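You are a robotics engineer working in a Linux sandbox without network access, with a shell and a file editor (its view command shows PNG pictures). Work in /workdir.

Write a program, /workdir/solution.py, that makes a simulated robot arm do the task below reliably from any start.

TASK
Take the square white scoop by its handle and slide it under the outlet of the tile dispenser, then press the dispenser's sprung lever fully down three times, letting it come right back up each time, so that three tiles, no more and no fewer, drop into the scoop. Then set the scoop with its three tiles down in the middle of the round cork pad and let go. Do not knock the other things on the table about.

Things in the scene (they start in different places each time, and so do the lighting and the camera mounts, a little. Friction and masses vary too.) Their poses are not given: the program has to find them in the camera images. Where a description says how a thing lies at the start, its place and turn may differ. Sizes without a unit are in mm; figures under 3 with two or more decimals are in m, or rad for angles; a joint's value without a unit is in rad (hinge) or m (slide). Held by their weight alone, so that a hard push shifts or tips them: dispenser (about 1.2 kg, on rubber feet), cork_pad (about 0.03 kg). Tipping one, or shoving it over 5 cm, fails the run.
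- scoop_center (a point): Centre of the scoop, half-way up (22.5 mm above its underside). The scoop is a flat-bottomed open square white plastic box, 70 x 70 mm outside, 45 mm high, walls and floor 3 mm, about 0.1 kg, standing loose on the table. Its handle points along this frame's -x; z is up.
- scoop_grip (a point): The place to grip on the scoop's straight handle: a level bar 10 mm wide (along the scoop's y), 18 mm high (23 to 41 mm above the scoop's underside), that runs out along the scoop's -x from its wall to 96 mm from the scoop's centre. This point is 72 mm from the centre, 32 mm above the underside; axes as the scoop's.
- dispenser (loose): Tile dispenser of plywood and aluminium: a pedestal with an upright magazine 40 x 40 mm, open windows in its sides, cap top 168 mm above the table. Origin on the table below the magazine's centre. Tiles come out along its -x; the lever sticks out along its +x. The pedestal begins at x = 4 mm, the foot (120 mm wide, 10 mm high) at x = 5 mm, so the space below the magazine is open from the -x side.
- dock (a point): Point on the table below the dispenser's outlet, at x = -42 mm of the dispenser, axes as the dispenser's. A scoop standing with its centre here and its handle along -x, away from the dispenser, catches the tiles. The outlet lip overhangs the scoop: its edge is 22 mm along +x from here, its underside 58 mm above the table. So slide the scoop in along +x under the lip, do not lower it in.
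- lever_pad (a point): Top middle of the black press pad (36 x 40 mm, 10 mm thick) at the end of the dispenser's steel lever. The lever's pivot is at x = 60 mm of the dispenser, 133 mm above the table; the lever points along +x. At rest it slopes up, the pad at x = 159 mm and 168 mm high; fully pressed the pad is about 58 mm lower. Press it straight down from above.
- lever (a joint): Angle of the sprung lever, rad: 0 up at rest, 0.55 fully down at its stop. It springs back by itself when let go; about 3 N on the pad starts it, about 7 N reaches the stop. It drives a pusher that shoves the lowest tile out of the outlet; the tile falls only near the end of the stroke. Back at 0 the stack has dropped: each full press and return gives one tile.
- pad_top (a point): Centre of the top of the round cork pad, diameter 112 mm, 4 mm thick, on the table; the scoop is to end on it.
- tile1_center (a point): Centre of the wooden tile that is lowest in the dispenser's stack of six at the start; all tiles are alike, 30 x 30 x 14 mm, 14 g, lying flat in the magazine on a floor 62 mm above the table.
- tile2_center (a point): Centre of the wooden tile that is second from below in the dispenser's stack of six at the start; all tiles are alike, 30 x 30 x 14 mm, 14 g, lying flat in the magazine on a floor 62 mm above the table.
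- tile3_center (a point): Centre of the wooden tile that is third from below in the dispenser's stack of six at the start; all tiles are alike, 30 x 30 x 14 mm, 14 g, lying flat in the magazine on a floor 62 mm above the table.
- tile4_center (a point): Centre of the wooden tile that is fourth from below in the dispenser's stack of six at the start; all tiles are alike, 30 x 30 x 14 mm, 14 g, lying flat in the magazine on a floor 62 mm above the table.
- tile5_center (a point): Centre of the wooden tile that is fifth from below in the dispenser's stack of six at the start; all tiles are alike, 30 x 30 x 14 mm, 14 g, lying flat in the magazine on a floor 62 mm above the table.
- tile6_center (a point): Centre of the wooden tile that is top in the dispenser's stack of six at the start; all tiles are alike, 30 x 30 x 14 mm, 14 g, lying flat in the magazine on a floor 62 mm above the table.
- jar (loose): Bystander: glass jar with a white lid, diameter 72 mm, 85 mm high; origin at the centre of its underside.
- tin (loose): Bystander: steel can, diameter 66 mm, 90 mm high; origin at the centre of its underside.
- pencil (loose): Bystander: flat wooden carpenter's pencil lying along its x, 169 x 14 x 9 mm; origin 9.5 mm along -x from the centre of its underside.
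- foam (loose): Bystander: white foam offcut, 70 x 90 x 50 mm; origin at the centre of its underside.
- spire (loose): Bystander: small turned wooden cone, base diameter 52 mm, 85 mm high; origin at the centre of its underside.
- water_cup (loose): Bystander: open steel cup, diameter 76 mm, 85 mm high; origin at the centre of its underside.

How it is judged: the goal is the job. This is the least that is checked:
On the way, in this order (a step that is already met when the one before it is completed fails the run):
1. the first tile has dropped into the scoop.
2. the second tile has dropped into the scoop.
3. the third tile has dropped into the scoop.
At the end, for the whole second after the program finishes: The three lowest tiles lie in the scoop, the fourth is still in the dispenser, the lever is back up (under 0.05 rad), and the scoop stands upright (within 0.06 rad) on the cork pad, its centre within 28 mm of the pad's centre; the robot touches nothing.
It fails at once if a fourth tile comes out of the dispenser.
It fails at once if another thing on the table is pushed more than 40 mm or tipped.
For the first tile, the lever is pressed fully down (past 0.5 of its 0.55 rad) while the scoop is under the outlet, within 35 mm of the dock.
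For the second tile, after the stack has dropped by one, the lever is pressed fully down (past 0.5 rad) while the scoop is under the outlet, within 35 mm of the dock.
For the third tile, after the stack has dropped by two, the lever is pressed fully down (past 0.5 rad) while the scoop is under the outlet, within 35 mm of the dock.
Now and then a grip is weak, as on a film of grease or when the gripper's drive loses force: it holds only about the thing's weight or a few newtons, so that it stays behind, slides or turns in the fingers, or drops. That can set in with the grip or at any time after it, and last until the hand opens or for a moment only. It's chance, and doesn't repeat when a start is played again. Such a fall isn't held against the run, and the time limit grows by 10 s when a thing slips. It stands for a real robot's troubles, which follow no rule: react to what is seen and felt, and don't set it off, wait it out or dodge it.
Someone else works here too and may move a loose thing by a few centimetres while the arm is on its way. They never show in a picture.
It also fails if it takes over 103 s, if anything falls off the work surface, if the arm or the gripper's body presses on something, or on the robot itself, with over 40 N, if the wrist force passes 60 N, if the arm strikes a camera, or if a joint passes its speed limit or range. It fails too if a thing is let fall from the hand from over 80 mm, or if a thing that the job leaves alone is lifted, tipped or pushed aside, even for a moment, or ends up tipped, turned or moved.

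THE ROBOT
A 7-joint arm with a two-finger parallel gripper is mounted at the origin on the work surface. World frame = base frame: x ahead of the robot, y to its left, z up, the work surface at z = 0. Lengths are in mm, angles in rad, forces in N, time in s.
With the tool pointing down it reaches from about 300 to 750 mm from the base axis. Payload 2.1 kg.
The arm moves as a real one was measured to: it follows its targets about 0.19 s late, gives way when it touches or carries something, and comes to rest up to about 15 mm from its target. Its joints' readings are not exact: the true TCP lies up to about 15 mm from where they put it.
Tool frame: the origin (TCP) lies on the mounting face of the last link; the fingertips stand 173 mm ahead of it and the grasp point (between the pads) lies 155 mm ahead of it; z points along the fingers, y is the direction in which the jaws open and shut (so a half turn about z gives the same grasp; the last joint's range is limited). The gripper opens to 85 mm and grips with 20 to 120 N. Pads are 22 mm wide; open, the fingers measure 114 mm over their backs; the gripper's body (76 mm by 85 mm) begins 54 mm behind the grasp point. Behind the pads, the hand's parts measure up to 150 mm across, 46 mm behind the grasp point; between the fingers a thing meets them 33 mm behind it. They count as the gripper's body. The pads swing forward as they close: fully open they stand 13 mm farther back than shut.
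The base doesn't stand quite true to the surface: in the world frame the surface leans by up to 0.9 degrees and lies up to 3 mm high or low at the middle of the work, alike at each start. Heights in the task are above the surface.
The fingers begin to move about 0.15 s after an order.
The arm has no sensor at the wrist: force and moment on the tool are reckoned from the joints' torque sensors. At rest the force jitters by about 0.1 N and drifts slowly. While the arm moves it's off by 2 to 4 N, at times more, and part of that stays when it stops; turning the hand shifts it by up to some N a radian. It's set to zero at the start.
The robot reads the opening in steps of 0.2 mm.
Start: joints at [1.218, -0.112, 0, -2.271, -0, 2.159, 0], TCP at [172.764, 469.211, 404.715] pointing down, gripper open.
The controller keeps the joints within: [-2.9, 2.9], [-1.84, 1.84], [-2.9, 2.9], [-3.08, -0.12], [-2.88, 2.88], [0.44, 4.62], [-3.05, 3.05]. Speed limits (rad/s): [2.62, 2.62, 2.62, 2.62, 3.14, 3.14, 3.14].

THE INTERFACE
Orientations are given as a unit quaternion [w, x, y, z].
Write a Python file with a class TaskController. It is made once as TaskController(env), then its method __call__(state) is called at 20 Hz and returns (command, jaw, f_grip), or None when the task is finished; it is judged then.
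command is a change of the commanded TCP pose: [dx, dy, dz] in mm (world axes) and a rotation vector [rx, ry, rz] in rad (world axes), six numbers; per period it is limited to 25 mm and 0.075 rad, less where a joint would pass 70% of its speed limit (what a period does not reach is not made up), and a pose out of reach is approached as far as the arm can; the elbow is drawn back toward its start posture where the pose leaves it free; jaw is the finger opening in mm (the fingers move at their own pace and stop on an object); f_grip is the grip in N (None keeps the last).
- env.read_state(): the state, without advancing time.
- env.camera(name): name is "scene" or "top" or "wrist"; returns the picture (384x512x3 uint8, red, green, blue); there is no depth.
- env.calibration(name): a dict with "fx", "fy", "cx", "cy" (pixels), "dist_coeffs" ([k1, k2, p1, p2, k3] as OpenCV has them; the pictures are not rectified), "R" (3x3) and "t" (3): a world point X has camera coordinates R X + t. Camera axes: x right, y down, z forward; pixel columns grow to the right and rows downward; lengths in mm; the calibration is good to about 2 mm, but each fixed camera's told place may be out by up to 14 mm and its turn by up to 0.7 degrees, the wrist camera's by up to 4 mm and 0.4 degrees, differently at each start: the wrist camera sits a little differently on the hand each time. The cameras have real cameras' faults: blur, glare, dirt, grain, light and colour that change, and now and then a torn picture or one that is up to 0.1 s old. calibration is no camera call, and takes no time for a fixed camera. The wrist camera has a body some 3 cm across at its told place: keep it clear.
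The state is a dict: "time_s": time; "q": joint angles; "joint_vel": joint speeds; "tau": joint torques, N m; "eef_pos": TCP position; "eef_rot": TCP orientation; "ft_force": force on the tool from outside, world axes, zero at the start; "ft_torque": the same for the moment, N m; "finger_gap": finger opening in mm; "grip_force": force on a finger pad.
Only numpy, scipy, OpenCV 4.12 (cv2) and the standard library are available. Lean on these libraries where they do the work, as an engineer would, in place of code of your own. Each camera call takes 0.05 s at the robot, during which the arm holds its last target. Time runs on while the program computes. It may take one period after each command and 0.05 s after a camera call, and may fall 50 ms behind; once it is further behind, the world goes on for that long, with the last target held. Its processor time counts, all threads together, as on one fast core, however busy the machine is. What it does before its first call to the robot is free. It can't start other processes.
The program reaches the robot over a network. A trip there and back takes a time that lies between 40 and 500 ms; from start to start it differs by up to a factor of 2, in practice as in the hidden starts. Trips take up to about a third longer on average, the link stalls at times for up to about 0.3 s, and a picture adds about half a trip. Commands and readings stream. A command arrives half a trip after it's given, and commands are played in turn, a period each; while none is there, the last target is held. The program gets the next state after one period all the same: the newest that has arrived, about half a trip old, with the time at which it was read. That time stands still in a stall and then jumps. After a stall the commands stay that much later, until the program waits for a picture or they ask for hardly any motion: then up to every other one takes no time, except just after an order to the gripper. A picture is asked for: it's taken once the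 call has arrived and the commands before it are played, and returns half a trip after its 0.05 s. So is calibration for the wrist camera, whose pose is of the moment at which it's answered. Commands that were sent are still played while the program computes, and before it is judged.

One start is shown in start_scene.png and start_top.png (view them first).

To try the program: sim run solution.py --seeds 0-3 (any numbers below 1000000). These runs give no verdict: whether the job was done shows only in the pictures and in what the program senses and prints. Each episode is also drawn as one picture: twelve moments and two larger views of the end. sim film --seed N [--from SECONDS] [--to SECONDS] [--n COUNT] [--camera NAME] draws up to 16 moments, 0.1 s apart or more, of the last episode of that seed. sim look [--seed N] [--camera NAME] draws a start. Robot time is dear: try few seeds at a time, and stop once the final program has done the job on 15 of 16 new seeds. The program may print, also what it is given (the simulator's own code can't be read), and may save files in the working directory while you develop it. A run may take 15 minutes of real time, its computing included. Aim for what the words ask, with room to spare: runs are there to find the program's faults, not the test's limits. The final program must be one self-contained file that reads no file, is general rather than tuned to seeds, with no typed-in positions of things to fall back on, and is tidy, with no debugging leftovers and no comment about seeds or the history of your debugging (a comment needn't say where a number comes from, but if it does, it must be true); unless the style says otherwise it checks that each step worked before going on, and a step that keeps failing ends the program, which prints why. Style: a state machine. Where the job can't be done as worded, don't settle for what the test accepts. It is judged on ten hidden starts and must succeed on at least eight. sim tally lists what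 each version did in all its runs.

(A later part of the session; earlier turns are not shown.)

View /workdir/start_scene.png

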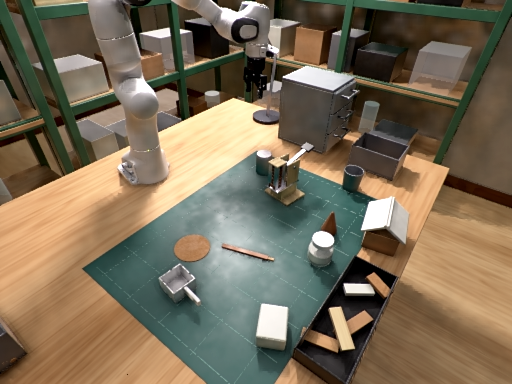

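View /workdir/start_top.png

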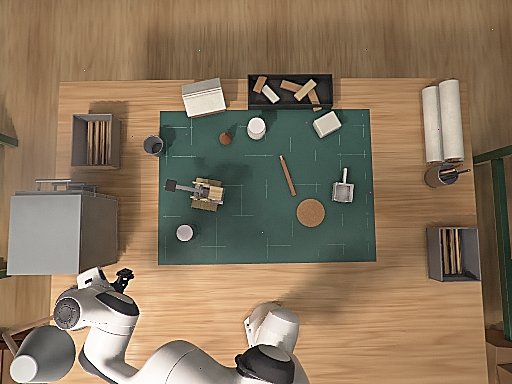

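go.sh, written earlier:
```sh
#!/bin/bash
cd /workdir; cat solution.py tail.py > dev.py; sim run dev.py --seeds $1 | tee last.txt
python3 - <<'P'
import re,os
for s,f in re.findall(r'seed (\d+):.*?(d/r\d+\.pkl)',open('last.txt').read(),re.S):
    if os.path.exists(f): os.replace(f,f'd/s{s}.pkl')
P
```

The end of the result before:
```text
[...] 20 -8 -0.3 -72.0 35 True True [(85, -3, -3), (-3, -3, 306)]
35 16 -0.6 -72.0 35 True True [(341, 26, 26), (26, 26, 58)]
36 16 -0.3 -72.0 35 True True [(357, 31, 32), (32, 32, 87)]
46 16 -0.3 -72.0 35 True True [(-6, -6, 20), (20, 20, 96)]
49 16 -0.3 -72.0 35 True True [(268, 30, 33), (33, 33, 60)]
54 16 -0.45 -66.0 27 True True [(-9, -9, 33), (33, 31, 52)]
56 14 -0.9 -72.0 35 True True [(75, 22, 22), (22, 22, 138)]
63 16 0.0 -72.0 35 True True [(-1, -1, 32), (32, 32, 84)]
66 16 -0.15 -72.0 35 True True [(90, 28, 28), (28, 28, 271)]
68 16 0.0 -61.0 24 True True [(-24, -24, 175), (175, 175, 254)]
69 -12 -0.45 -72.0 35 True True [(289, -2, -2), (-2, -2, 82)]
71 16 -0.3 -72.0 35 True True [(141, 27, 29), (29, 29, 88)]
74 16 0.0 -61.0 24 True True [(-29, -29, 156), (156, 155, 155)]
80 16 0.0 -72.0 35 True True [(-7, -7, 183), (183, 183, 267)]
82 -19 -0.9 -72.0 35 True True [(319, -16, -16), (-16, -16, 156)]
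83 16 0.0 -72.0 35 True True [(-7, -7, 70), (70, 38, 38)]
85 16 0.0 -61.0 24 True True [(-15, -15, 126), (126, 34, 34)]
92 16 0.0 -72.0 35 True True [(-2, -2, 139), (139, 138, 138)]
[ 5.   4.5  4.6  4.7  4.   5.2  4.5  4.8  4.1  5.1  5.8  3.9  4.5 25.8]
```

```bash
cd /workdir; python3 - <<'E'
from ed import *
rep("    for skew in sorted(np.arange(-6, 7) * 0.15, key=abs):","    for skew, y in product(np.arange(-5, 6) * 0.15, (0, -8, 8)):")
rep("pose(x, yaw=skew)","pose(x, y, yaw=skew)")
rep('''            options.append((min((clearance(centres, tall) - FOOTPRINT[:, 2]).min(), 16), way))
    return max(options, key=lambda option: option[0])
''','''            room = (clearance(centres, tall) - FOOTPRINT[:, 2]).min()
            options.append((min(room, 16) - 8 * abs(skew) - 0.6 * abs(y), room, way))
    return max(options, key=lambda option: option[0])[1:]
''')
rep("        if room < 0:","        if room < -FOOTPRINT_EXCESS:")
rep("\nDocking = namedtuple","FOOTPRINT_EXCESS = 6            # the circles bulge out beyond the walls by a little more than this\n\nDocking = namedtuple")
save()
E
./go.sh 20,69,74,82; python3 sm.py 20 69 74
```

View /workdir/b.png

```text
seed 20: ran (69.81 s, 1.11 s of it while the program computed)
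  peaks (forces smoothed over 0.04 s; joint_speed as a share of its limit): {'wrist_N': 11.34, 'joint_speed': 0.49}; upsets: ['scoop was moved 26 mm at 6.7 s']
  printed:
    d/r217666711.pkl
     35.5 s    tile 1: stop felt True, new wood seen True
     43.7 s    tile 2: stop felt True, new wood seen True
     53.6 s    tile 3: stop felt True, new wood seen True
     68.4 s  done: the scoop stands on the pad with 3 tiles
seed 69: ran (69.79 s, 1.35 s of it while the program computed)
  peaks (forces smoothed over 0.04 s; joint_speed as a share of its limit): {'wrist_N': 12.87, 'joint_speed': 0.39}; upsets: ['scoop was moved 24 mm at 8.1 s']
  printed:
    d/r217666931.pkl
     35.0 s    tile 1: stop felt True, new wood seen True
     44.5 s    tile 2: stop felt True, new wood seen True
     53.9 s    tile 3: stop felt True, new wood seen True
     68.4 s  done: the scoop stands on the pad with 3 tiles
seed 74: ran (70.88 s, 1.5 s of it while the program computed)
  peaks (forces smoothed over 0.04 s; joint_speed as a share of its limit): {'wrist_N': 10.29, 'joint_speed': 0.44}
  printed:
    d/r217666819.pkl
     36.7 s    tile 1: stop felt True, new wood seen True
     45.1 s    tile 2: stop felt True, new wood seen True
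     54.7 s    tile 3: stop felt True, new wood seen True
     69.4 s  done: the scoop stands on the pad with 3 tiles
seed 82: ran (9.88 s, 1.13 s of it while the program computed)
  peaks (forces smoothed over 0.04 s; joint_speed as a share of its limit): {'wrist_N': 1.65, 'joint_speed': 0.4}
  printed:
    d/r217665798.pkl
      8.5 s  giving up: other things stand in every way to the outlet
seed 20 drawn, picture: /workdir/pics/film_20_20.png
seed 69 drawn, picture: /workdir/pics/film_20_69.png
seed 74 drawn, picture: /workdir/pics/film_20_74.png
seed 82 drawn, picture: /workdir/pics/film_20_82.png
4 run
20 {} q4 -2.63 -1.1 q7 1.87 off 0.7
69 {'inspect_dock:DIS': (0.38, 36), 'place:COR': (0.64, 27)} q4 -2.51 -1.36 q7 1.49 off 5.1
74 {'find_scoop:FOA': (0.65, 52)} q4 -2.81 -1.64 q7 2.04 off 1.6
```

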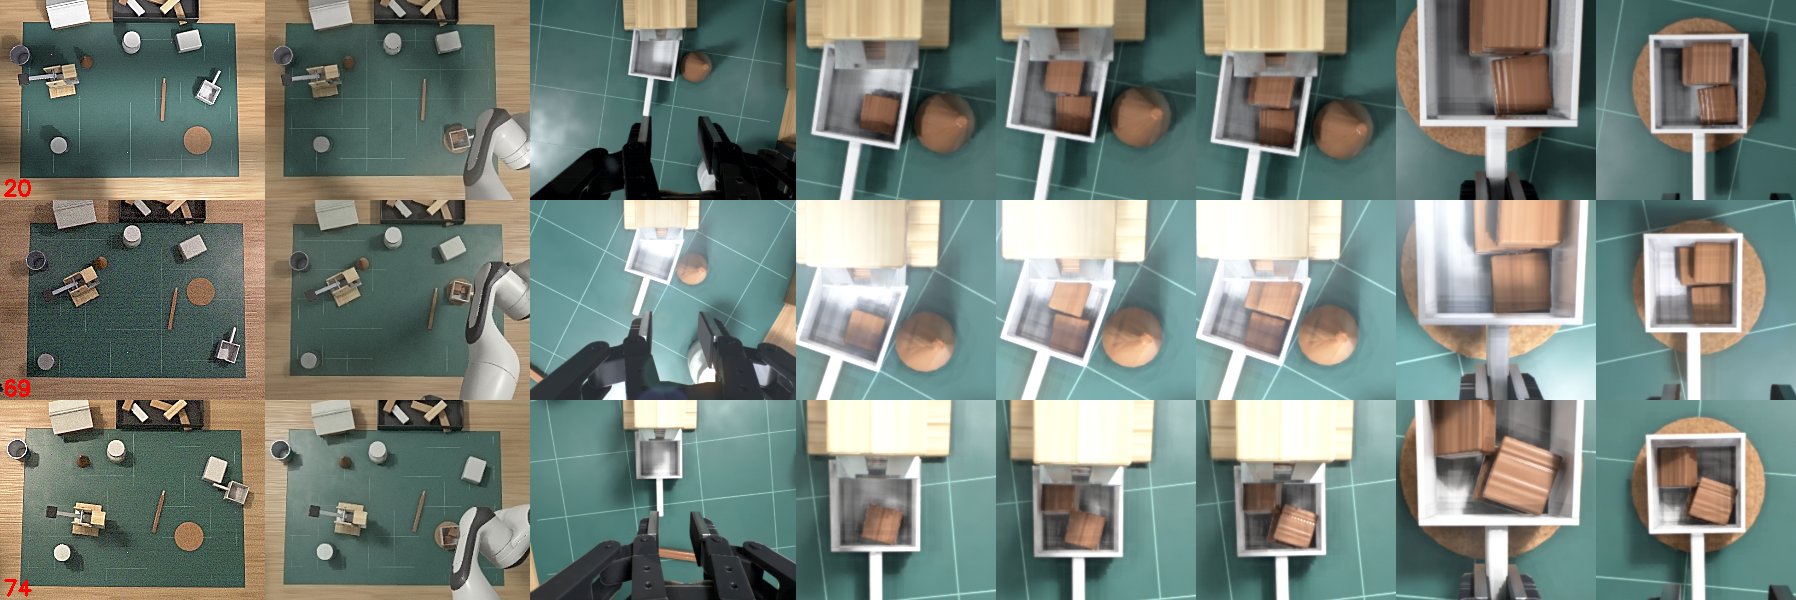

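```bash
cd /workdir; sed -i 's/seen = fit.pose if trusted(fit, 0.5, 20)/seen = fit.pose if trusted(fit, 0.7, 20)/' solution.py; sed -n '125,175p;355,1100p' solution.py | head -c 29500; awk 'length>100{print FILENAME": "FNR}' solution.py
```

```bash
cd /workdir; sed -n '/def put_back/,$p' solution.py; sim film --seed 74 --n 2 --camera top; cp "$(ls -t pics/* | head -1)" a.png
```

View /workdir/a.png

```text
    for model, T in things:
        local = (points - complex(*T[:2, 3])) * np.exp(-1j * np.arctan2(T[1, 0], T[0, 0]))
        for part in model:
            if isinstance(part, Disc):
                gap = np.abs(local) - part.radius
            else:
                gap = np.maximum(np.abs(local.real - part.frame[0, 3]) - part.half[0],
                                 np.abs(local.imag) - part.half[1])
            nearest = np.minimum(nearest, gap)
    return nearest


LEVER_PIVOT = pose(60, 0, 133)
LEVER_PAD = pose(159, 0, 168, pitch=-0.25)
LEVER_TRAVEL = 0.55
DOCK_X, LIP_X = -42, -20

SCOOP = [Box((-35, 35), 35, (0, 45), WHITE), Box((-96, -35), 5, (23, 41), WHITE)]
DISPENSER = [
    Box((5, 105), 60, (0, 10), WOOD),                   # foot
    Box((-22.6, 22.6), 22.6, (163, 168), WOOD),         # cap
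    Box((-16.3, 17.8), 19.6, (-9, 0), BLACK, LEVER_PAD),  # press pad, less its rounded edges
    Box((-110, -18), 7, (-13, -8), STEEL, LEVER_PAD),   # lever
    Box((-20, 20), 21, (62, 163)),                      # magazine
    Box((-20, 95), 30, (58, 62)),                       # magazine floor
    Box((4, 95), 30, (10, 58)),                         # pedestal
    Box((28, 90), 29, (62, 155)),                       # lever bearing
]
CORK_PAD = [Disc(56, 0, WOOD)]                          # origin on its top
FOAM = [Box((-35, 35), 45, (0, 50), WHITE)]
PENCIL = [Box((-84, 84), 7, (0, 9), WOOD)]
LID = [Disc(33, 87, WHITE)]                             # top of the jar or of the tin
SPIRE = [Disc(24, 5, WOOD)]
TALL_THINGS = {"foam": FOAM, "lid_a": LID, "lid_b": LID, "spire": SPIRE}


# ------------------------------------------------------------------------------------ vision

Fit = namedtuple("Fit", "pose support points")  # support: share of outline points on an edge

# Outline of the left half of the gripper in the wrist picture, shut and fully open.
FINGER_SHUT = np.array([(278, 222), (236, 222), (205, 285), (155, 285), (-40, 375), (-40, 400),
                        (278, 400), (278, 365), (278, 365)])
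FINGER_OPEN = np.array([(162, 238), (125, 238), (85, 295), (45, 300), (-40, 318), (-40, 400),
                        (278, 400), (278, 365), (165, 365)])
FINGER_MIDDLE = 278

# Doubt in a pose before a fit: shifts along and turns about the thing's x, y and z.
ON_TABLE = (20, 20, 0.01, 1e-4, 1e-4, 0.2)
STANDING = (20, 20, 10, 0.003, 0.003, 0.2)
LEANING = (20, 20, 10, 0.03, 0.03, 0.2)
    claim("foam", FOAM, foam)
    claim("pencil", PENCIL, candidates(top, everywhere, PENCIL, ANY_TURN / 2)[0])
    for name in ("lid_a", "lid_b"):
        if len(spots):
            claim(name, LID, candidates(top, spots, LID)[0])
    if len(lone):
        claim("spire", SPIRE, candidates(top, lone, SPIRE)[0])
    if min(found[name][0] for name in ("dispenser", "pad", "scoop")) < 0.25:
        return None
    return {name: T for name, (score, T) in found.items() if score >= 0.25}


def scoop_contents(view, scoop):
    """How red the inside of the scoop is, at 1 mm a pixel; NaN where it is hidden."""
    steps = np.arange(-31, 32.0)
    grid = np.stack(np.meshgrid(steps, steps, [25.0], indexing="ij"), -1)[:, :, 0]
    pixels = view.project(apply(scoop, grid))
    red, green, _ = cv2.split(view.sample(cv2.GaussianBlur(view.rgb, (0, 0), 1.0), pixels))
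    return np.where(view.sample(view.clear, pixels), (red - green) / (red + green + 10), np.nan)


def tile_was_added(before, after):
    """Whether reddish wood now covers a part of the scoop that was bare."""
    return cv2.erode((after - before > 0.04).astype(np.uint8), np.ones((3, 3))).sum() > 50


# ---------------------------------------------------------------------------------- planning

GRIP = pose(-72, 0, 39)         # hand frame on the handle, high enough to clear the pencil
CARRY_SPEED, CARRY_TURN = 200, 1.2
WRIST_RANGE = 2.93
MAX_REACH = 745
# Circles (x, y, radius) that cover the scoop's box, then its handle and the gripper on it.
FOOTPRINT = np.array([(17, 17, 26), (17, -17, 26), (-17, 17, 26), (-17, -17, 26),
                      (-50, 0, 12), (-80, 22, 24), (-80, -22, 24)])
FOOTPRINT_EXCESS = 6            # the circles bulge out beyond the walls by a little more than this

Docking = namedtuple("Docking", "waiting entry docked")


def mid_heading(x, y):
    """The hand's heading at (x, y) that puts the last joint in the middle of its range."""
    return np.arctan2(y, x) + np.pi


def unwound(T):
    """coords(T), with the heading on the turn that the last joint can reach."""
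    c = coords(T)
    low = mid_heading(*c[:2]) - np.pi
    c[3] = low + (c[3] - low) % (2 * np.pi)
    return c


def circles(path):
    """Centres of the FOOTPRINT circles, as complex numbers, along a path of (x, y, heading)."""
    x, y, heading = np.moveaxis(path, 1, 0)[..., None]
    return x + 1j * y + np.exp(1j * heading) * (FOOTPRINT[:, :2] @ (1, 1j))


def plan_grasp(scoop, tall):
    """Grip and jaw opening: narrower and nearer the box if a tall thing stands by the handle."""
    options = []
    for forward, jaw in ((0, 35), (0, 27), (6, 27), (11, 24)):
        grip = pose(forward) @ GRIP
        sides = np.outer((-1, 1), jaw / 2 + np.array((0, 7, 14))).ravel()
        fingers = apply(scoop @ grip, list(product(np.linspace(-14, 14, 5), sides, [0])))
        options.append((min(clearance(fingers @ (1, 1j, 0), tall).min(), 9), grip, jaw))
    return max(options, key=lambda option: option[0])[1:]


def plan_docking(dispenser, tall):
    """Room to spare and the way in, in the dispenser's frame: askew if a tall thing is too near."""
    options = []
    for skew, y in product(np.arange(-5, 6) * 0.15, (0, -8, 8)):
        nose = 35 * (np.cos(skew) + abs(np.sin(skew)))
        x = min(DOCK_X, -nose)
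        docked = pose(x, y, yaw=skew)
        entry = docked @ pose((LIP_X - 10 - nose - x) / np.cos(skew))
        way = Docking(entry @ pose(-11), entry, docked)
        centres = circles(np.array([coords(dispenser @ T)[[0, 1, 3]] for T in way]))
        if skew == 0 or np.abs(centres[:, -2:].mean(1)).max() < MAX_REACH:
            room = (clearance(centres, tall) - FOOTPRINT[:, 2]).min()
            options.append((min(room, 16) - 8 * abs(skew) - 0.6 * abs(y), room, way))
    return max(options, key=lambda option: option[0])[1:]


def plan_carry(start, end, tall, flat, free_turn):
    """A smooth path of (x, y, heading) for the scoop, and whether it clears the tall things."""
    u = np.linspace(0, 1, 30)[:, None, None]

    def paths(v):
        last = end[:, None] + np.outer((0, 0, free_turn), v[6])
        return (1 - u) * start[:, None] + u * last + 3 * u * (1 - u) * ((1 - u) * v[:3] + u * v[3:6])

    def cost(v):
        path = paths(v)
        centres, step = circles(path), np.diff(path, axis=0)
        seconds = np.hypot(norm(step[:, :2], axis=1) / CARRY_SPEED, step[:, 2] / CARRY_TURN)
        near = np.maximum(35 + FOOTPRINT[:, 2] - clearance(centres, tall), 0).max(2)
        over = np.clip(50 - clearance(centres[..., :4], flat).min(2), 0, 30)
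        hand = centres[..., -2:].mean(2)
        beyond = np.maximum(np.abs(np.abs(hand) - 520) - 180, 0)
        wound = np.maximum(np.abs(path[:, 2] - np.angle(hand) - np.pi) - WRIST_RANGE + 0.2, 0)
        risk = (near / 6) ** 2 + over / 6 + (beyond / 10) ** 2 + (wound / 0.05) ** 2
        return (seconds * (1 + (risk[1:] + risk[:-1]) / 2)).sum(0)

    bounds = [(-450, 450), (-450, 450), (-2, 2)] * 2 + [(-1, 1)]
    best = differential_evolution(cost, bounds, x0=np.zeros(7), popsize=12, maxiter=45, rng=0,
                                  polish=False, vectorized=True, updating="deferred")
    path = paths(best.x[:, None])
    room = (clearance(circles(path), tall) - FOOTPRINT[:, 2]).min((1, 2))
    return path[:, :, 0], room.min() > min(12, room[0] - 3, room[-1] - 3)


def crossings(path, flat):
    """Where along the path a scoop that had drooped in the fingers would begin to hit flat things."""
    box = circles(path)[:, :4]
    travelled = np.r_[0, np.cumsum(np.abs(np.diff(box[:, 0])))]
    halts = [0]
    over = np.array([clearance(box, [thing]).min(1) < 30 for thing in flat])
    for k in np.flatnonzero((over[:, 1:] & ~over[:, :-1]).any(0)) + 1:
        if travelled[k] - travelled[halts[-1]] > 60 and travelled[-1] - travelled[k] > 15:
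            halts.append(k)
    return halts[1:]


# --------------------------------------------------------------------------------------- arm

PERIOD = 0.05
# The hand frame lies at the grasp point, z up and x towards the wrist camera. The tool leans
# back in it, which keeps the camera clear of the magazine and the held scoop in its view.
TOOL_IN_HAND = pose(pitch=np.pi - 0.2) @ pose(z=-155)
FINGER_HEEL = apply(TOOL_IN_HAND, (11, 0, 173))     # lowest edge of the shut fingertips
MM_PER_UNIT = np.array([1, 1, 1, 150, 150, 150])    # weighs turns against shifts
FRICTION_LEAD = 2.5                                 # the joints' friction stops the arm short
MAX_STEP = (24.5, 0.074)


class Arm:
    """Moves the hand along a reference and trims out the arm's sag; motions are generators."""

    def __init__(self, env):
        self.env = env
        self.state = env.read_state()
        self.tilt_error = np.zeros(3)       # in axes that turn with the arm about its base
        self.sent = self.hand @ TOOL_IN_HAND
        self.goal = unwound(self.hand)
        self.recent = deque([self.hand] * 15, maxlen=15)
        self.bias = np.zeros(6)
        self.lead = np.zeros(3)
        self.trimming = True
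        self.jaw = 85.0
        self.hand_in_view = self.hand       # at the moment of the last wrist picture
        self.wrist_lens = env.calibration("wrist")
        self.camera_in_hand = inv(self.hand) @ self._camera_pose(self.wrist_lens)

    @staticmethod
    def _camera_pose(calibration):
        return inv(np.vstack([np.c_[calibration["R"], calibration["t"]], (0, 0, 0, 1)]))

    def _levelling(self, T):
        return np.r_[0, 0, 0, pose(yaw=np.arctan2(T[1, 3], T[0, 3]))[:3, :3] @ self.tilt_error]

    @property
    def hand(self):
        tool = pose(*self.state["eef_pos"])
        tool[:3, :3] = Rotation.from_quat(self.state["eef_rot"], scalar_first=True).as_matrix()
        T = tool @ inv(TOOL_IN_HAND)
        return nudged(T, self._levelling(T))

    @property
    def force(self):
        return np.array(self.state["ft_force"])

    def level(self, T):
        """Correct the hand's tilt reading so that the seen pose T stands upright, and return it."""
        in_hand = inv(self.hand) @ T
        azimuth = np.arctan2(self.goal[1], self.goal[0])
        self.tilt_error += pose(yaw=-azimuth)[:3, :3] @ np.cross(T[:3, 2], (0, 0, 1))
        return self.hand @ in_hand

    def command(self, fresh):
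        """The step to send in this period; fresh tells whether the state is a new reading."""
        reference = pose(*self.goal)
        self.lead += reference[:3, 3] - self.recent[-1][:3, 3]
        self.lead /= max(1, norm(self.lead) / FRICTION_LEAD)
        self.recent.append(reference)
        if self.trimming and fresh:
            # The arm runs late, so its error is taken from the nearest point of the recent path.
            hand = self.hand
            errors = np.array([difference(self.recent[k], hand) for k in range(0, 13, 2)])
            errors = np.linspace(errors[:-1], errors[1:], 20).reshape(-1, 6) * MM_PER_UNIT
            error = errors[np.argmin(norm(errors, axis=1))]
            self.bias += 0.09 * np.clip(error, -7, 7) / MM_PER_UNIT
            self.bias = np.clip(self.bias, -30 / MM_PER_UNIT, 30 / MM_PER_UNIT)
        target = pose(*self.lead) @ nudged(reference, self.bias - self._levelling(reference))
        step = difference(target @ TOOL_IN_HAND, self.sent)
        step /= max(1, *(norm(step.reshape(2, 3), axis=1) / MAX_STEP))
        self.sent = nudged(self.sent, step)
        return step

    def wait(self, seconds):
        for _ in range(round(seconds / PERIOD)):
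            yield

    def follow(self, waypoints, speed, turn=1.35, ramp=7, stop=None):
        """Run through coords waypoints with rounded corners; False if stop() ended it early."""
        points = np.vstack([self.goal, waypoints])
        middle = mid_heading(points[:, 0], points[:, 1])
        points[:, 3] = np.clip(points[:, 3], middle - WRIST_RANGE, middle + WRIST_RANGE)
        legs = np.diff(points, axis=0)
        times = np.r_[0, np.cumsum(np.hypot(norm(legs[:, :3], axis=1) / speed,
                                            norm(legs[:, 3:], axis=1) / turn) + 1e-6)]
        for tick in range(1, int(np.ceil(times[-1] / PERIOD)) + ramp):
            window = (tick - np.arange(ramp)) * PERIOD
            self.goal = np.array([np.interp(window, times, column).mean() for column in points.T])
            yield
            if stop is not None and stop():
                return False
        return True

    def move(self, *targets, speed=380, **options):
        return self.follow([unwound(T) for T in targets], speed, **options)

    def shift(self, *targets, speed, ramp=4, stop=None):
        """Like move(), for nearby targets: the wrist is never wound the long way round."""
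        points = np.array([coords(T) for T in targets])
        points[:, 3] = np.unwrap(np.r_[self.goal[3], points[:, 3]])[1:]
        return self.follow(points, speed, ramp=ramp, stop=stop)

    def rise(self, height, speed=200):
        return self.follow([self.goal + (0, 0, height, 0, 0, 0)], speed, ramp=4)

    def settle(self, across=np.inf, up=np.inf, timeout=1.6, stop=None):
        """Wait until the arm is still and this near its goal; False if stop() fired."""
        readings = [(self.state["time_s"], self.hand)]
        while self.state["time_s"] < readings[0][0] + timeout:
            yield
            if stop is not None and stop():
                return False
            now, hand = self.state["time_s"], self.hand
            readings.append((now, hand))
            error = hand[:3, 3] - self.goal[:3]
            if now > readings[0][0] + 0.35 and norm(error[:2]) < across and abs(error[2]) < up:
                earlier = [T for time, T in readings if time < now - 0.12][-1]
                if norm(difference(hand, earlier) * MM_PER_UNIT) < 2.5:
                    break
        return True

    def pushed(self, limit):
        """A stop condition: the force has changed by more than limit from what it is now."""
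        before = self.force
        return lambda: norm(self.force - before) > limit

    def over(self, point, heading):
        """The hand pose that puts the wrist camera at a point."""
        return pose(*point, heading) @ pose(*-self.camera_in_hand[:3, 3])

    def wrist_view(self):
        before = self.hand
        image = self.env.camera("wrist")
        self.state = self.env.read_state()
        self.hand_in_view = nudged(before, 0.6 * difference(self.hand, before))
        return View(image, self.wrist_lens, self.hand_in_view @ self.camera_in_hand,
                    finger_mask(self.state["finger_gap"], image.shape))

    def top_view(self):
        calibration = self.env.calibration("top")
        return View(self.env.camera("top"), calibration, self._camera_pose(calibration))


# ----------------------------------------------------------------------------- state machine

TILES_WANTED = 3
GRIP_FORCE = 100
CARRY_HEIGHT, SLIDE_HEIGHT, HOP_HEIGHT = 22, 4, 115     # of the scoop's underside
TRAVEL_HEIGHT = 220                                     # of the hand, clear of the dispenser
HOLDING_GAP = (5, 13)
PRESS_X = 155
MAX_PRESS = 14
MAX_SETBACKS = 4


class Failure(Exception):
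    """The job cannot go on; the message says why."""


def trusted(fit, support=0.6, points=30):
    return fit.support >= support and fit.points >= points


def press_height(angle):
    """Height of the hand above the table when the fingers hold the lever at an angle."""
    pad = LEVER_PIVOT @ pose(pitch=angle) @ inv(LEVER_PIVOT) @ LEVER_PAD
    return pad[2, 3] + (PRESS_X - pad[0, 3]) * pad[2, 0] / pad[0, 0] - FINGER_HEEL[2]


class TaskController:
    """Each state is a generator that yields once a period and returns the next state."""

    def __init__(self, env):
        self.arm = Arm(env)
        self.layout = {}            # poses as the top camera sees them
        self.first_seen = {}        # poses as the wrist camera first measured them
        self.dispenser = self.pad = self.scoop = None
        self.docking = None
        self.planned_grip = self.open_jaw = None
        self.grip = None            # the hand in the frame of the held scoop, as last measured
        self.contents = None        # the latest scoop_contents()
        self.pressed = False        # a press has been made whose tile is not yet counted
        self.stop_felt = False      # in the last press
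        self.stop_height = np.inf   # the lowest hand height at which the stop has been felt
        self.tiles = 0
        self.setbacks = Counter()
        self.repeats = 0            # of the current state in a row
        self.machine = self.run()

    def __call__(self, state):
        fresh = state["time_s"] > self.arm.state["time_s"]
        self.arm.state = state
        try:
            next(self.machine)
        except StopIteration:
            return None
        return self.arm.command(fresh), self.arm.jaw, GRIP_FORCE

    def run(self):
        state = self.survey
        try:
            while state is not None:
                self.report(state.__name__)
                following = yield from state()
                self.repeats = self.repeats + 1 if following == state else 0
                state = following
            self.report(f"done: the scoop stands on the pad with {self.tiles} tiles")
        except Failure as failure:
            self.report(f"giving up: {failure}")

    def report(self, text):
        print(f"{self.arm.state['time_s']:5.1f} s  {text}")

    def setback(self, reason):
        self.setbacks[reason] += 1
        if self.setbacks[reason] > MAX_SETBACKS:
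            raise Failure(f"{reason}, {self.setbacks[reason]} times")
        self.report(f"  {reason}")

    def expected(self, name):
        """A pose from the top camera, corrected by what is known of that camera's error."""
        if name in self.first_seen:
            return self.first_seen[name]
        rough = self.layout[name]
        offsets = [T[:3, 3] - self.layout[seen][:3, 3] for seen, T in self.first_seen.items()]
        weights = [(distance(rough, self.layout[seen]) + 50) ** -2 for seen in self.first_seen]
        return pose(*np.average(offsets, 0, weights)) @ rough

    def look_from(self, hand):
        """Take a wrist picture; a repeated state looks from a little aside, to get out of glare."""
        aside = 15 * 1j ** self.repeats if self.repeats else 0
        yield from self.arm.move(hand @ pose(aside.real, aside.imag))
        yield from self.arm.settle()
        return self.arm.wrist_view()

    def slipping(self):
        """Whether the fingers lack a firm grip on something as wide as the handle."""
        state = self.arm.state
        return not (HOLDING_GAP[0] < state["finger_gap"] < HOLDING_GAP[1]
                    and state["grip_force"] > 0.6 * GRIP_FORCE)

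    def check_grip(self):
        """Measure the scoop in the hand: the view, or None if the scoop is not held level."""
        arm = self.arm
        for _ in range(2):
            if self.slipping():
                break
            view = arm.wrist_view()
            fit = view.locate(SCOOP, arm.hand_in_view @ inv(self.grip), 15, 0, IN_HAND)
            if not trusted(fit, 0.7, 18):
                continue
            grip = inv(fit.pose) @ arm.hand_in_view
            x, _, z, _, pitch, _ = coords(inv(self.planned_grip) @ grip)
            if abs(x) > 9 or abs(z) > 9 or abs(pitch) > 0.08:
                break
            self.scoop, self.grip = fit.pose, grip
            return view
        return None

    def follow_dispenser(self):
        """Allow for the dispenser having been moved while the held scoop hides it from the wrist."""
        before = self.layout["dispenser"]
        top = self.arm.top_view()

        def best_within(radius):
            steps = np.arange(-radius, radius + 1, 3.0)
            return candidates(top, before[:3, 3] + list(product(steps, steps, [0])), DISPENSER,
                              coords(before)[3] + np.linspace(-0.36, 0.36, 13))[0]

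        (stayed, _), (moved, now) = best_within(6), best_within(60)
        if moved > max(0.35, stayed + 0.12):
            self.report("  the dispenser has been moved")
            self.dispenser = nudged(self.first_seen["dispenser"], difference(now, before))

    def count_tile(self, seen):
        """Book the last press. A tile that lands squarely on another adds no wood to the picture."""
        self.pressed = False
        if seen or (self.stop_felt and self.tiles > 0):
            self.tiles += 1
            self.report(f"  tile {self.tiles}: stop felt {self.stop_felt}, new wood seen {seen}")
        elif self.stop_felt:
            raise Failure("the lever reached its stop but the scoop is still empty")
        else:
            self.setback("the lever did not reach its stop")

    def from_dock(self):
        """The scoop's offset from the dock, along and across its way in."""
        return apply(inv(self.dispenser @ self.docking.docked), self.scoop[:3, 3])[:2]

    def obstacles(self, models):
        return [(model, self.expected(name)) for name, model in models.items() if name in self.layout]

    def lower_onto(self, height):
        arm = self.arm
        x, y, _, heading = coords(pose(*arm.goal) @ inv(self.grip))[:4]
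        self.scoop = pose(x, y, height, heading)
        arm.trimming = False
        weight = arm.force[2]
        yield from arm.shift(pose(z=-4) @ self.scoop @ self.grip, speed=35,
                             stop=lambda: arm.force[2] > weight + 6)
        yield from arm.wait(0.25)

    def let_go(self):
        arm = self.arm
        arm.jaw = self.open_jaw
        for _ in range(60):
            yield
            if arm.state["finger_gap"] > 20:
                return
        raise Failure("the fingers do not open")

    # ---- states

    def survey(self):
        """Find the rough layout in the top picture."""
        yield
        self.layout = find_layout(self.arm.top_view())
        if self.layout is None:
            self.setback("the top camera does not show the dispenser, the scoop and the pad")
            return self.survey
        return self.find_dispenser

    def find_dispenser(self):
        """Measure the dispenser from above; as it stands upright, it also levels the hand."""
        guess = self.layout["dispenser"] if self.dispenser is None else self.dispenser
        view = yield from self.look_from(self.arm.over(apply(guess, (120, 0, 440)), coords(guess)[3]))
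        fit = view.locate(DISPENSER, guess, 78, 0.28, LEANING)
        if not trusted(fit, 0.7, 70):
            self.setback("the dispenser is not seen clearly")
            end_for_end = view.locate(DISPENSER, guess @ pose(110, yaw=np.pi), 78, 0.28, LEANING)
            fit = max(fit, end_for_end, key=lambda f: f.points)
            self.dispenser = pose(*coords(fit.pose)[:4]) if trusted(fit, 0.35) else None
            return self.find_dispenser
        self.dispenser = self.first_seen["dispenser"] = self.arm.level(fit.pose)
        return self.find_pad

    def find_pad(self):
        """Measure the pad on the way to the scoop, and choose the way into the dock."""
        guess = self.expected("pad")
        heading = (self.arm.goal[3] + unwound(self.expected("scoop") @ GRIP)[3]) / 2
        view = yield from self.look_from(self.arm.over(guess[:3, 3] + (0, 0, 360), heading))
        fit = view.locate(CORK_PAD, guess, 72, 0, STANDING)
        if not trusted(fit, 0.5):
            self.setback("the cork pad is not seen clearly")
            return self.find_pad
        self.pad = self.first_seen["pad"] = fit.pose
        self.scoop = self.expected("scoop")
        room, self.docking = plan_docking(self.dispenser, self.obstacles(TALL_THINGS))
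        if room < -FOOTPRINT_EXCESS:
            raise Failure("other things stand in every way to the outlet")
        return self.find_scoop

    def find_scoop(self):
        """Measure the scoop from above, and the foam too if it lies near the handle."""
        spot = apply(self.scoop, (-15, 0, 0)) + (0, 0, 310)
        view = yield from self.look_from(self.arm.over(spot, coords(self.scoop)[3]))
        fit = view.locate(SCOOP, self.scoop, 66, 0.7, STANDING)
        if not trusted(fit, 0.8, 60):
            fit = max(fit, view.locate(SCOOP, self.scoop, 135, np.pi, LEANING), key=lambda f: f.points)
        if not trusted(fit, points=60):
            self.setback("the scoop is not seen clearly")
            return self.find_scoop
        self.scoop = fit.pose
        if abs(np.sin((coords(self.scoop)[3] - self.arm.goal[3]) / 2)) > 0.14:
            self.setback("the scoop is turned otherwise than expected")
            return self.find_scoop
        if "foam" in self.layout and distance(self.expected("foam"), self.scoop @ GRIP) < 130:
            view.hide(SCOOP, self.scoop)
            fit = view.locate(FOAM, self.expected("foam"), 24, 0.14, ON_TABLE)
            if trusted(fit, 0.5, 20):
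                self.first_seen["foam"] = fit.pose
        return self.grasp

    def grasp(self):
        """Look once more from just above the handle, then close on it."""
        arm = self.arm
        self.planned_grip, self.open_jaw = plan_grasp(self.scoop, self.obstacles(TALL_THINGS))
        self.grip, arm.jaw, arm.trimming = self.planned_grip, self.open_jaw, True
        yield from arm.shift(pose(z=48) @ self.scoop @ self.grip, speed=250, ramp=6)
        yield from arm.settle(4)
        fit = arm.wrist_view().locate(SCOOP, self.scoop, 42, 0.21, STANDING)
        if not trusted(fit, 0.55, 25):
            self.setback("the scoop is not seen below the hand")
            return self.back_off
        moved = distance(fit.pose, self.scoop) > 9
        self.scoop = fit.pose
        if moved:
            self.setback("the scoop is not where it was")
            return self.grasp
        blocked = arm.pushed(9)
        if not ((yield from arm.shift(self.scoop @ self.grip, speed=80, stop=blocked))
                and (yield from arm.settle(3, 3.5, stop=blocked))):
            self.setback("the fingers met something on the way to the handle")
            return self.back_off
        arm.trimming, arm.jaw = False, 0.0
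        for _ in range(30):
            yield
            if not self.slipping():
                return self.lift
        yield from self.let_go()
        self.setback("the fingers got no firm hold of the handle")
        return self.grasp

    def lift(self):
        """Raise the scoop to carrying height, sliding it out first if it is under the lip."""
        arm = self.arm
        arm.trimming = True
        along, across = self.from_dock()
        depth = along + distance(self.docking.entry, self.docking.docked)
        if depth > 0 and abs(across) < 70:
            inward = (self.dispenser @ self.docking.docked)[:3, 0]
            outside = pose(*-(depth + 3) * inward) @ self.scoop
            route = [pose(z=SLIDE_HEIGHT) @ self.scoop, pose(z=SLIDE_HEIGHT) @ outside,
                     pose(z=CARRY_HEIGHT) @ outside @ pose(-4)]
        else:
            route = [pose(z=CARRY_HEIGHT) @ self.scoop]
        if (yield from arm.shift(*[T @ self.grip for T in route], speed=60, stop=self.slipping)):
            yield from arm.settle(up=5, stop=self.slipping)
            if self.check_grip():
                return self.carry
        return self.put_back

    def carry(self):
        """Carry the scoop low to the front of the dock or, once it is filled, over the pad."""
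        arm = self.arm
        filled = self.tiles == TILES_WANTED
        target = self.pad if filled else self.dispenser @ self.docking.waiting
        start = coords(pose(*arm.goal) @ inv(self.grip))
        start[3] = np.unwrap([arm.goal[3], start[3]])[1]
        end = np.r_[target[:2, 3], start[3] if filled else unwound(target @ GRIP)[3]]
        tall = self.obstacles(TALL_THINGS)
        pencil, pad = self.obstacles({"pencil": PENCIL}), [(CORK_PAD, self.pad)]
        path, free = plan_carry(start[[0, 1, 3]], end, tall + [(DISPENSER[:4], self.dispenser)],
                                pencil if filled else pencil + pad, 1.5 if filled else 0.0)
        heights = np.linspace(start[2], target[2, 3] + CARRY_HEIGHT, len(path))
        if free:
            halts = crossings(path, pencil + pad)
        else:
            path, halts = np.vstack([path[0], path, path[-1]]), []
            heights = np.r_[heights[0], heights + HOP_HEIGHT - CARRY_HEIGHT, heights[-1]]
        for number, leg in enumerate(np.split(np.insert(path, 2, heights, axis=1), halts)):
            if number and not self.check_grip():
                return self.put_back
            route = np.array([coords(pose(*point) @ self.grip) for point in leg])
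            route[:, 3] = np.unwrap(np.r_[arm.goal[3], route[:, 3]])[1:]
            limit = arm.force[2] + 12
            if not (yield from arm.follow(route, CARRY_SPEED, CARRY_TURN,
                                          stop=lambda: self.slipping() or arm.force[2] > limit)):
                if self.slipping():
                    return self.put_back
                yield from arm.shift(psolution.py: 258
solution.py: 447
solution.py: 470
solution.py: 743
solution.py: 758
solution.py: 773
solution.py: 808
solution.py: 841
```

```text
    def put_back(self):
        """After a slip, lower the hand until the scoop stands level, and take it anew."""
        yield from self.lower_onto((self.dispenser[2, 3] + self.pad[2, 3]) / 2)
        yield from self.let_go()
        self.setback("the grip on the scoop gave way")
        return self.grasp

    def release(self):
        """Open the fingers around the standing scoop."""
        yield from self.let_go()
        return self.back_off

    def back_off(self):
        """Rise from the handle and go to see how the scoop stands."""
        yield from self.arm.rise(70)
        self.arm.trimming = True
        if self.tiles == TILES_WANTED and distance(self.scoop, self.pad) < 30:
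            return self.inspect_pad
        return self.inspect_dock if norm(self.from_dock()) < 50 else self.find_scoop

    def inspect_dock(self):
        """Check that the scoop is under the outlet and that the last press added a tile."""
        arm = self.arm
        spot = apply(self.dispenser, (-60, 0, TRAVEL_HEIGHT + arm.camera_in_hand[2, 3]))
        view = yield from self.look_from(arm.over(spot, coords(self.dispenser)[3]))
        fit = view.locate(DISPENSER, self.dispenser, 45, 0.14, STANDING)
        seen = fit.pose if trusted(fit, 0.7, 20) else self.dispenser
        view.hide([DISPENSER[1], *DISPENSER[4:6]], seen)
        fit = view.locate(SCOOP, self.scoop, 45, 0.35, STANDING)
        if not trusted(fit, 0.55):
            self.setback("the scoop is not seen at the dock")
            return self.inspect_dock
        self.scoop = fit.pose
        before, self.contents = self.contents, scoop_contents(view, self.scoop)
        if self.pressed:
            self.count_tile(tile_was_added(before, self.contents))
        if self.tiles == TILES_WANTED:
            return self.grasp
        if distance(seen, self.dispenser) > 10:
            self.dispenser = seen
        if distance(self.scoop, seen @ self.docking.docked) > 10:
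            self.setback("the scoop is not under the outlet")
            self.dispenser = seen
            return self.grasp
        return self.sight_lever

    def sight_lever(self):
        """Measure the lever from close by, which also shows that it has come right back up."""
        self.arm.jaw = 0.0
        view = yield from self.look_from(self.dispenser @ pose(95, 0, TRAVEL_HEIGHT + 10))
        fit = view.locate(DISPENSER, self.dispenser, 45, 0.14, STANDING)
        if not trusted(fit):
            self.setback("the lever is not seen at rest")
            return self.sight_lever
        moved, self.dispenser = distance(fit.pose, self.dispenser) > 12, fit.pose
        return self.inspect_dock if moved or self.pressed else self.press

    def press(self):
        """Press the lever down, ever more slowly, until its stop is felt, and let it come back."""
        arm = self.arm

        def at(height):
            return self.dispenser @ pose(PRESS_X - FINGER_HEEL[0], 0, height)

        top, bottom = press_height(0), press_height(LEVER_TRAVEL)
        yield from arm.shift(at(top + 28), at(top + 12), speed=200, ramp=5)
        yield from arm.settle(6)
        arm.trimming = False
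        self.pressed, self.stop_felt = True, False
        free, end = arm.force[2], at(bottom)[2, 3]
        history = []
        while arm.goal[2] > end - 45 and not self.stop_felt:
            now, left, force = arm.state["time_s"], arm.hand[2, 3] - end, arm.force[2] - free
            history.append((now, left, force))
            times, lefts, forces = zip(*history)
            stalled = np.interp(now - 0.2, times, lefts) - left < 1.0
            stiffened = force - np.interp(now - 0.4, times, forces) > 1.0
            low_enough = left < min(9, self.stop_height - end + 3)
            if low_enough and (force > MAX_PRESS or (force > 4 and stalled and stiffened)):
                self.stop_felt, self.stop_height = True, min(self.stop_height, end + left)
            elif left < -10 or force > MAX_PRESS:
                break
            arm.goal[2] -= PERIOD * np.clip(1.6 * (left - 6), 12, 70)
            yield
        yield from arm.shift(at(TRAVEL_HEIGHT), speed=140, ramp=2)
        arm.trimming = True
        return self.sight_lever if self.tiles == TILES_WANTED - 1 else self.inspect_dock

    def inspect_pad(self):
        """Check that the scoop stands in the middle of the pad."""
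        spot = apply(self.scoop, (-10, 0, 330))
        view = yield from self.look_from(self.arm.over(spot, coords(self.scoop)[3]))
        scoop = view.locate(SCOOP, self.scoop, 45, 0.35, STANDING)
        view.hide(SCOOP, scoop.pose)
        pad = view.locate(CORK_PAD, self.pad, 60, 0, ON_TABLE)
        if not (trusted(scoop, 0.5) and trusted(pad, 0.4, 15)):
            self.setback("the scoop and the pad are not seen together")
            return self.inspect_pad
        self.scoop, self.pad = scoop.pose, pad.pose
        if distance(self.scoop, self.pad) > 12:
            self.setback("the scoop is off the middle of the pad")
            return self.grasp
        return None
picture: /workdir/pics/part_1_74.png
```

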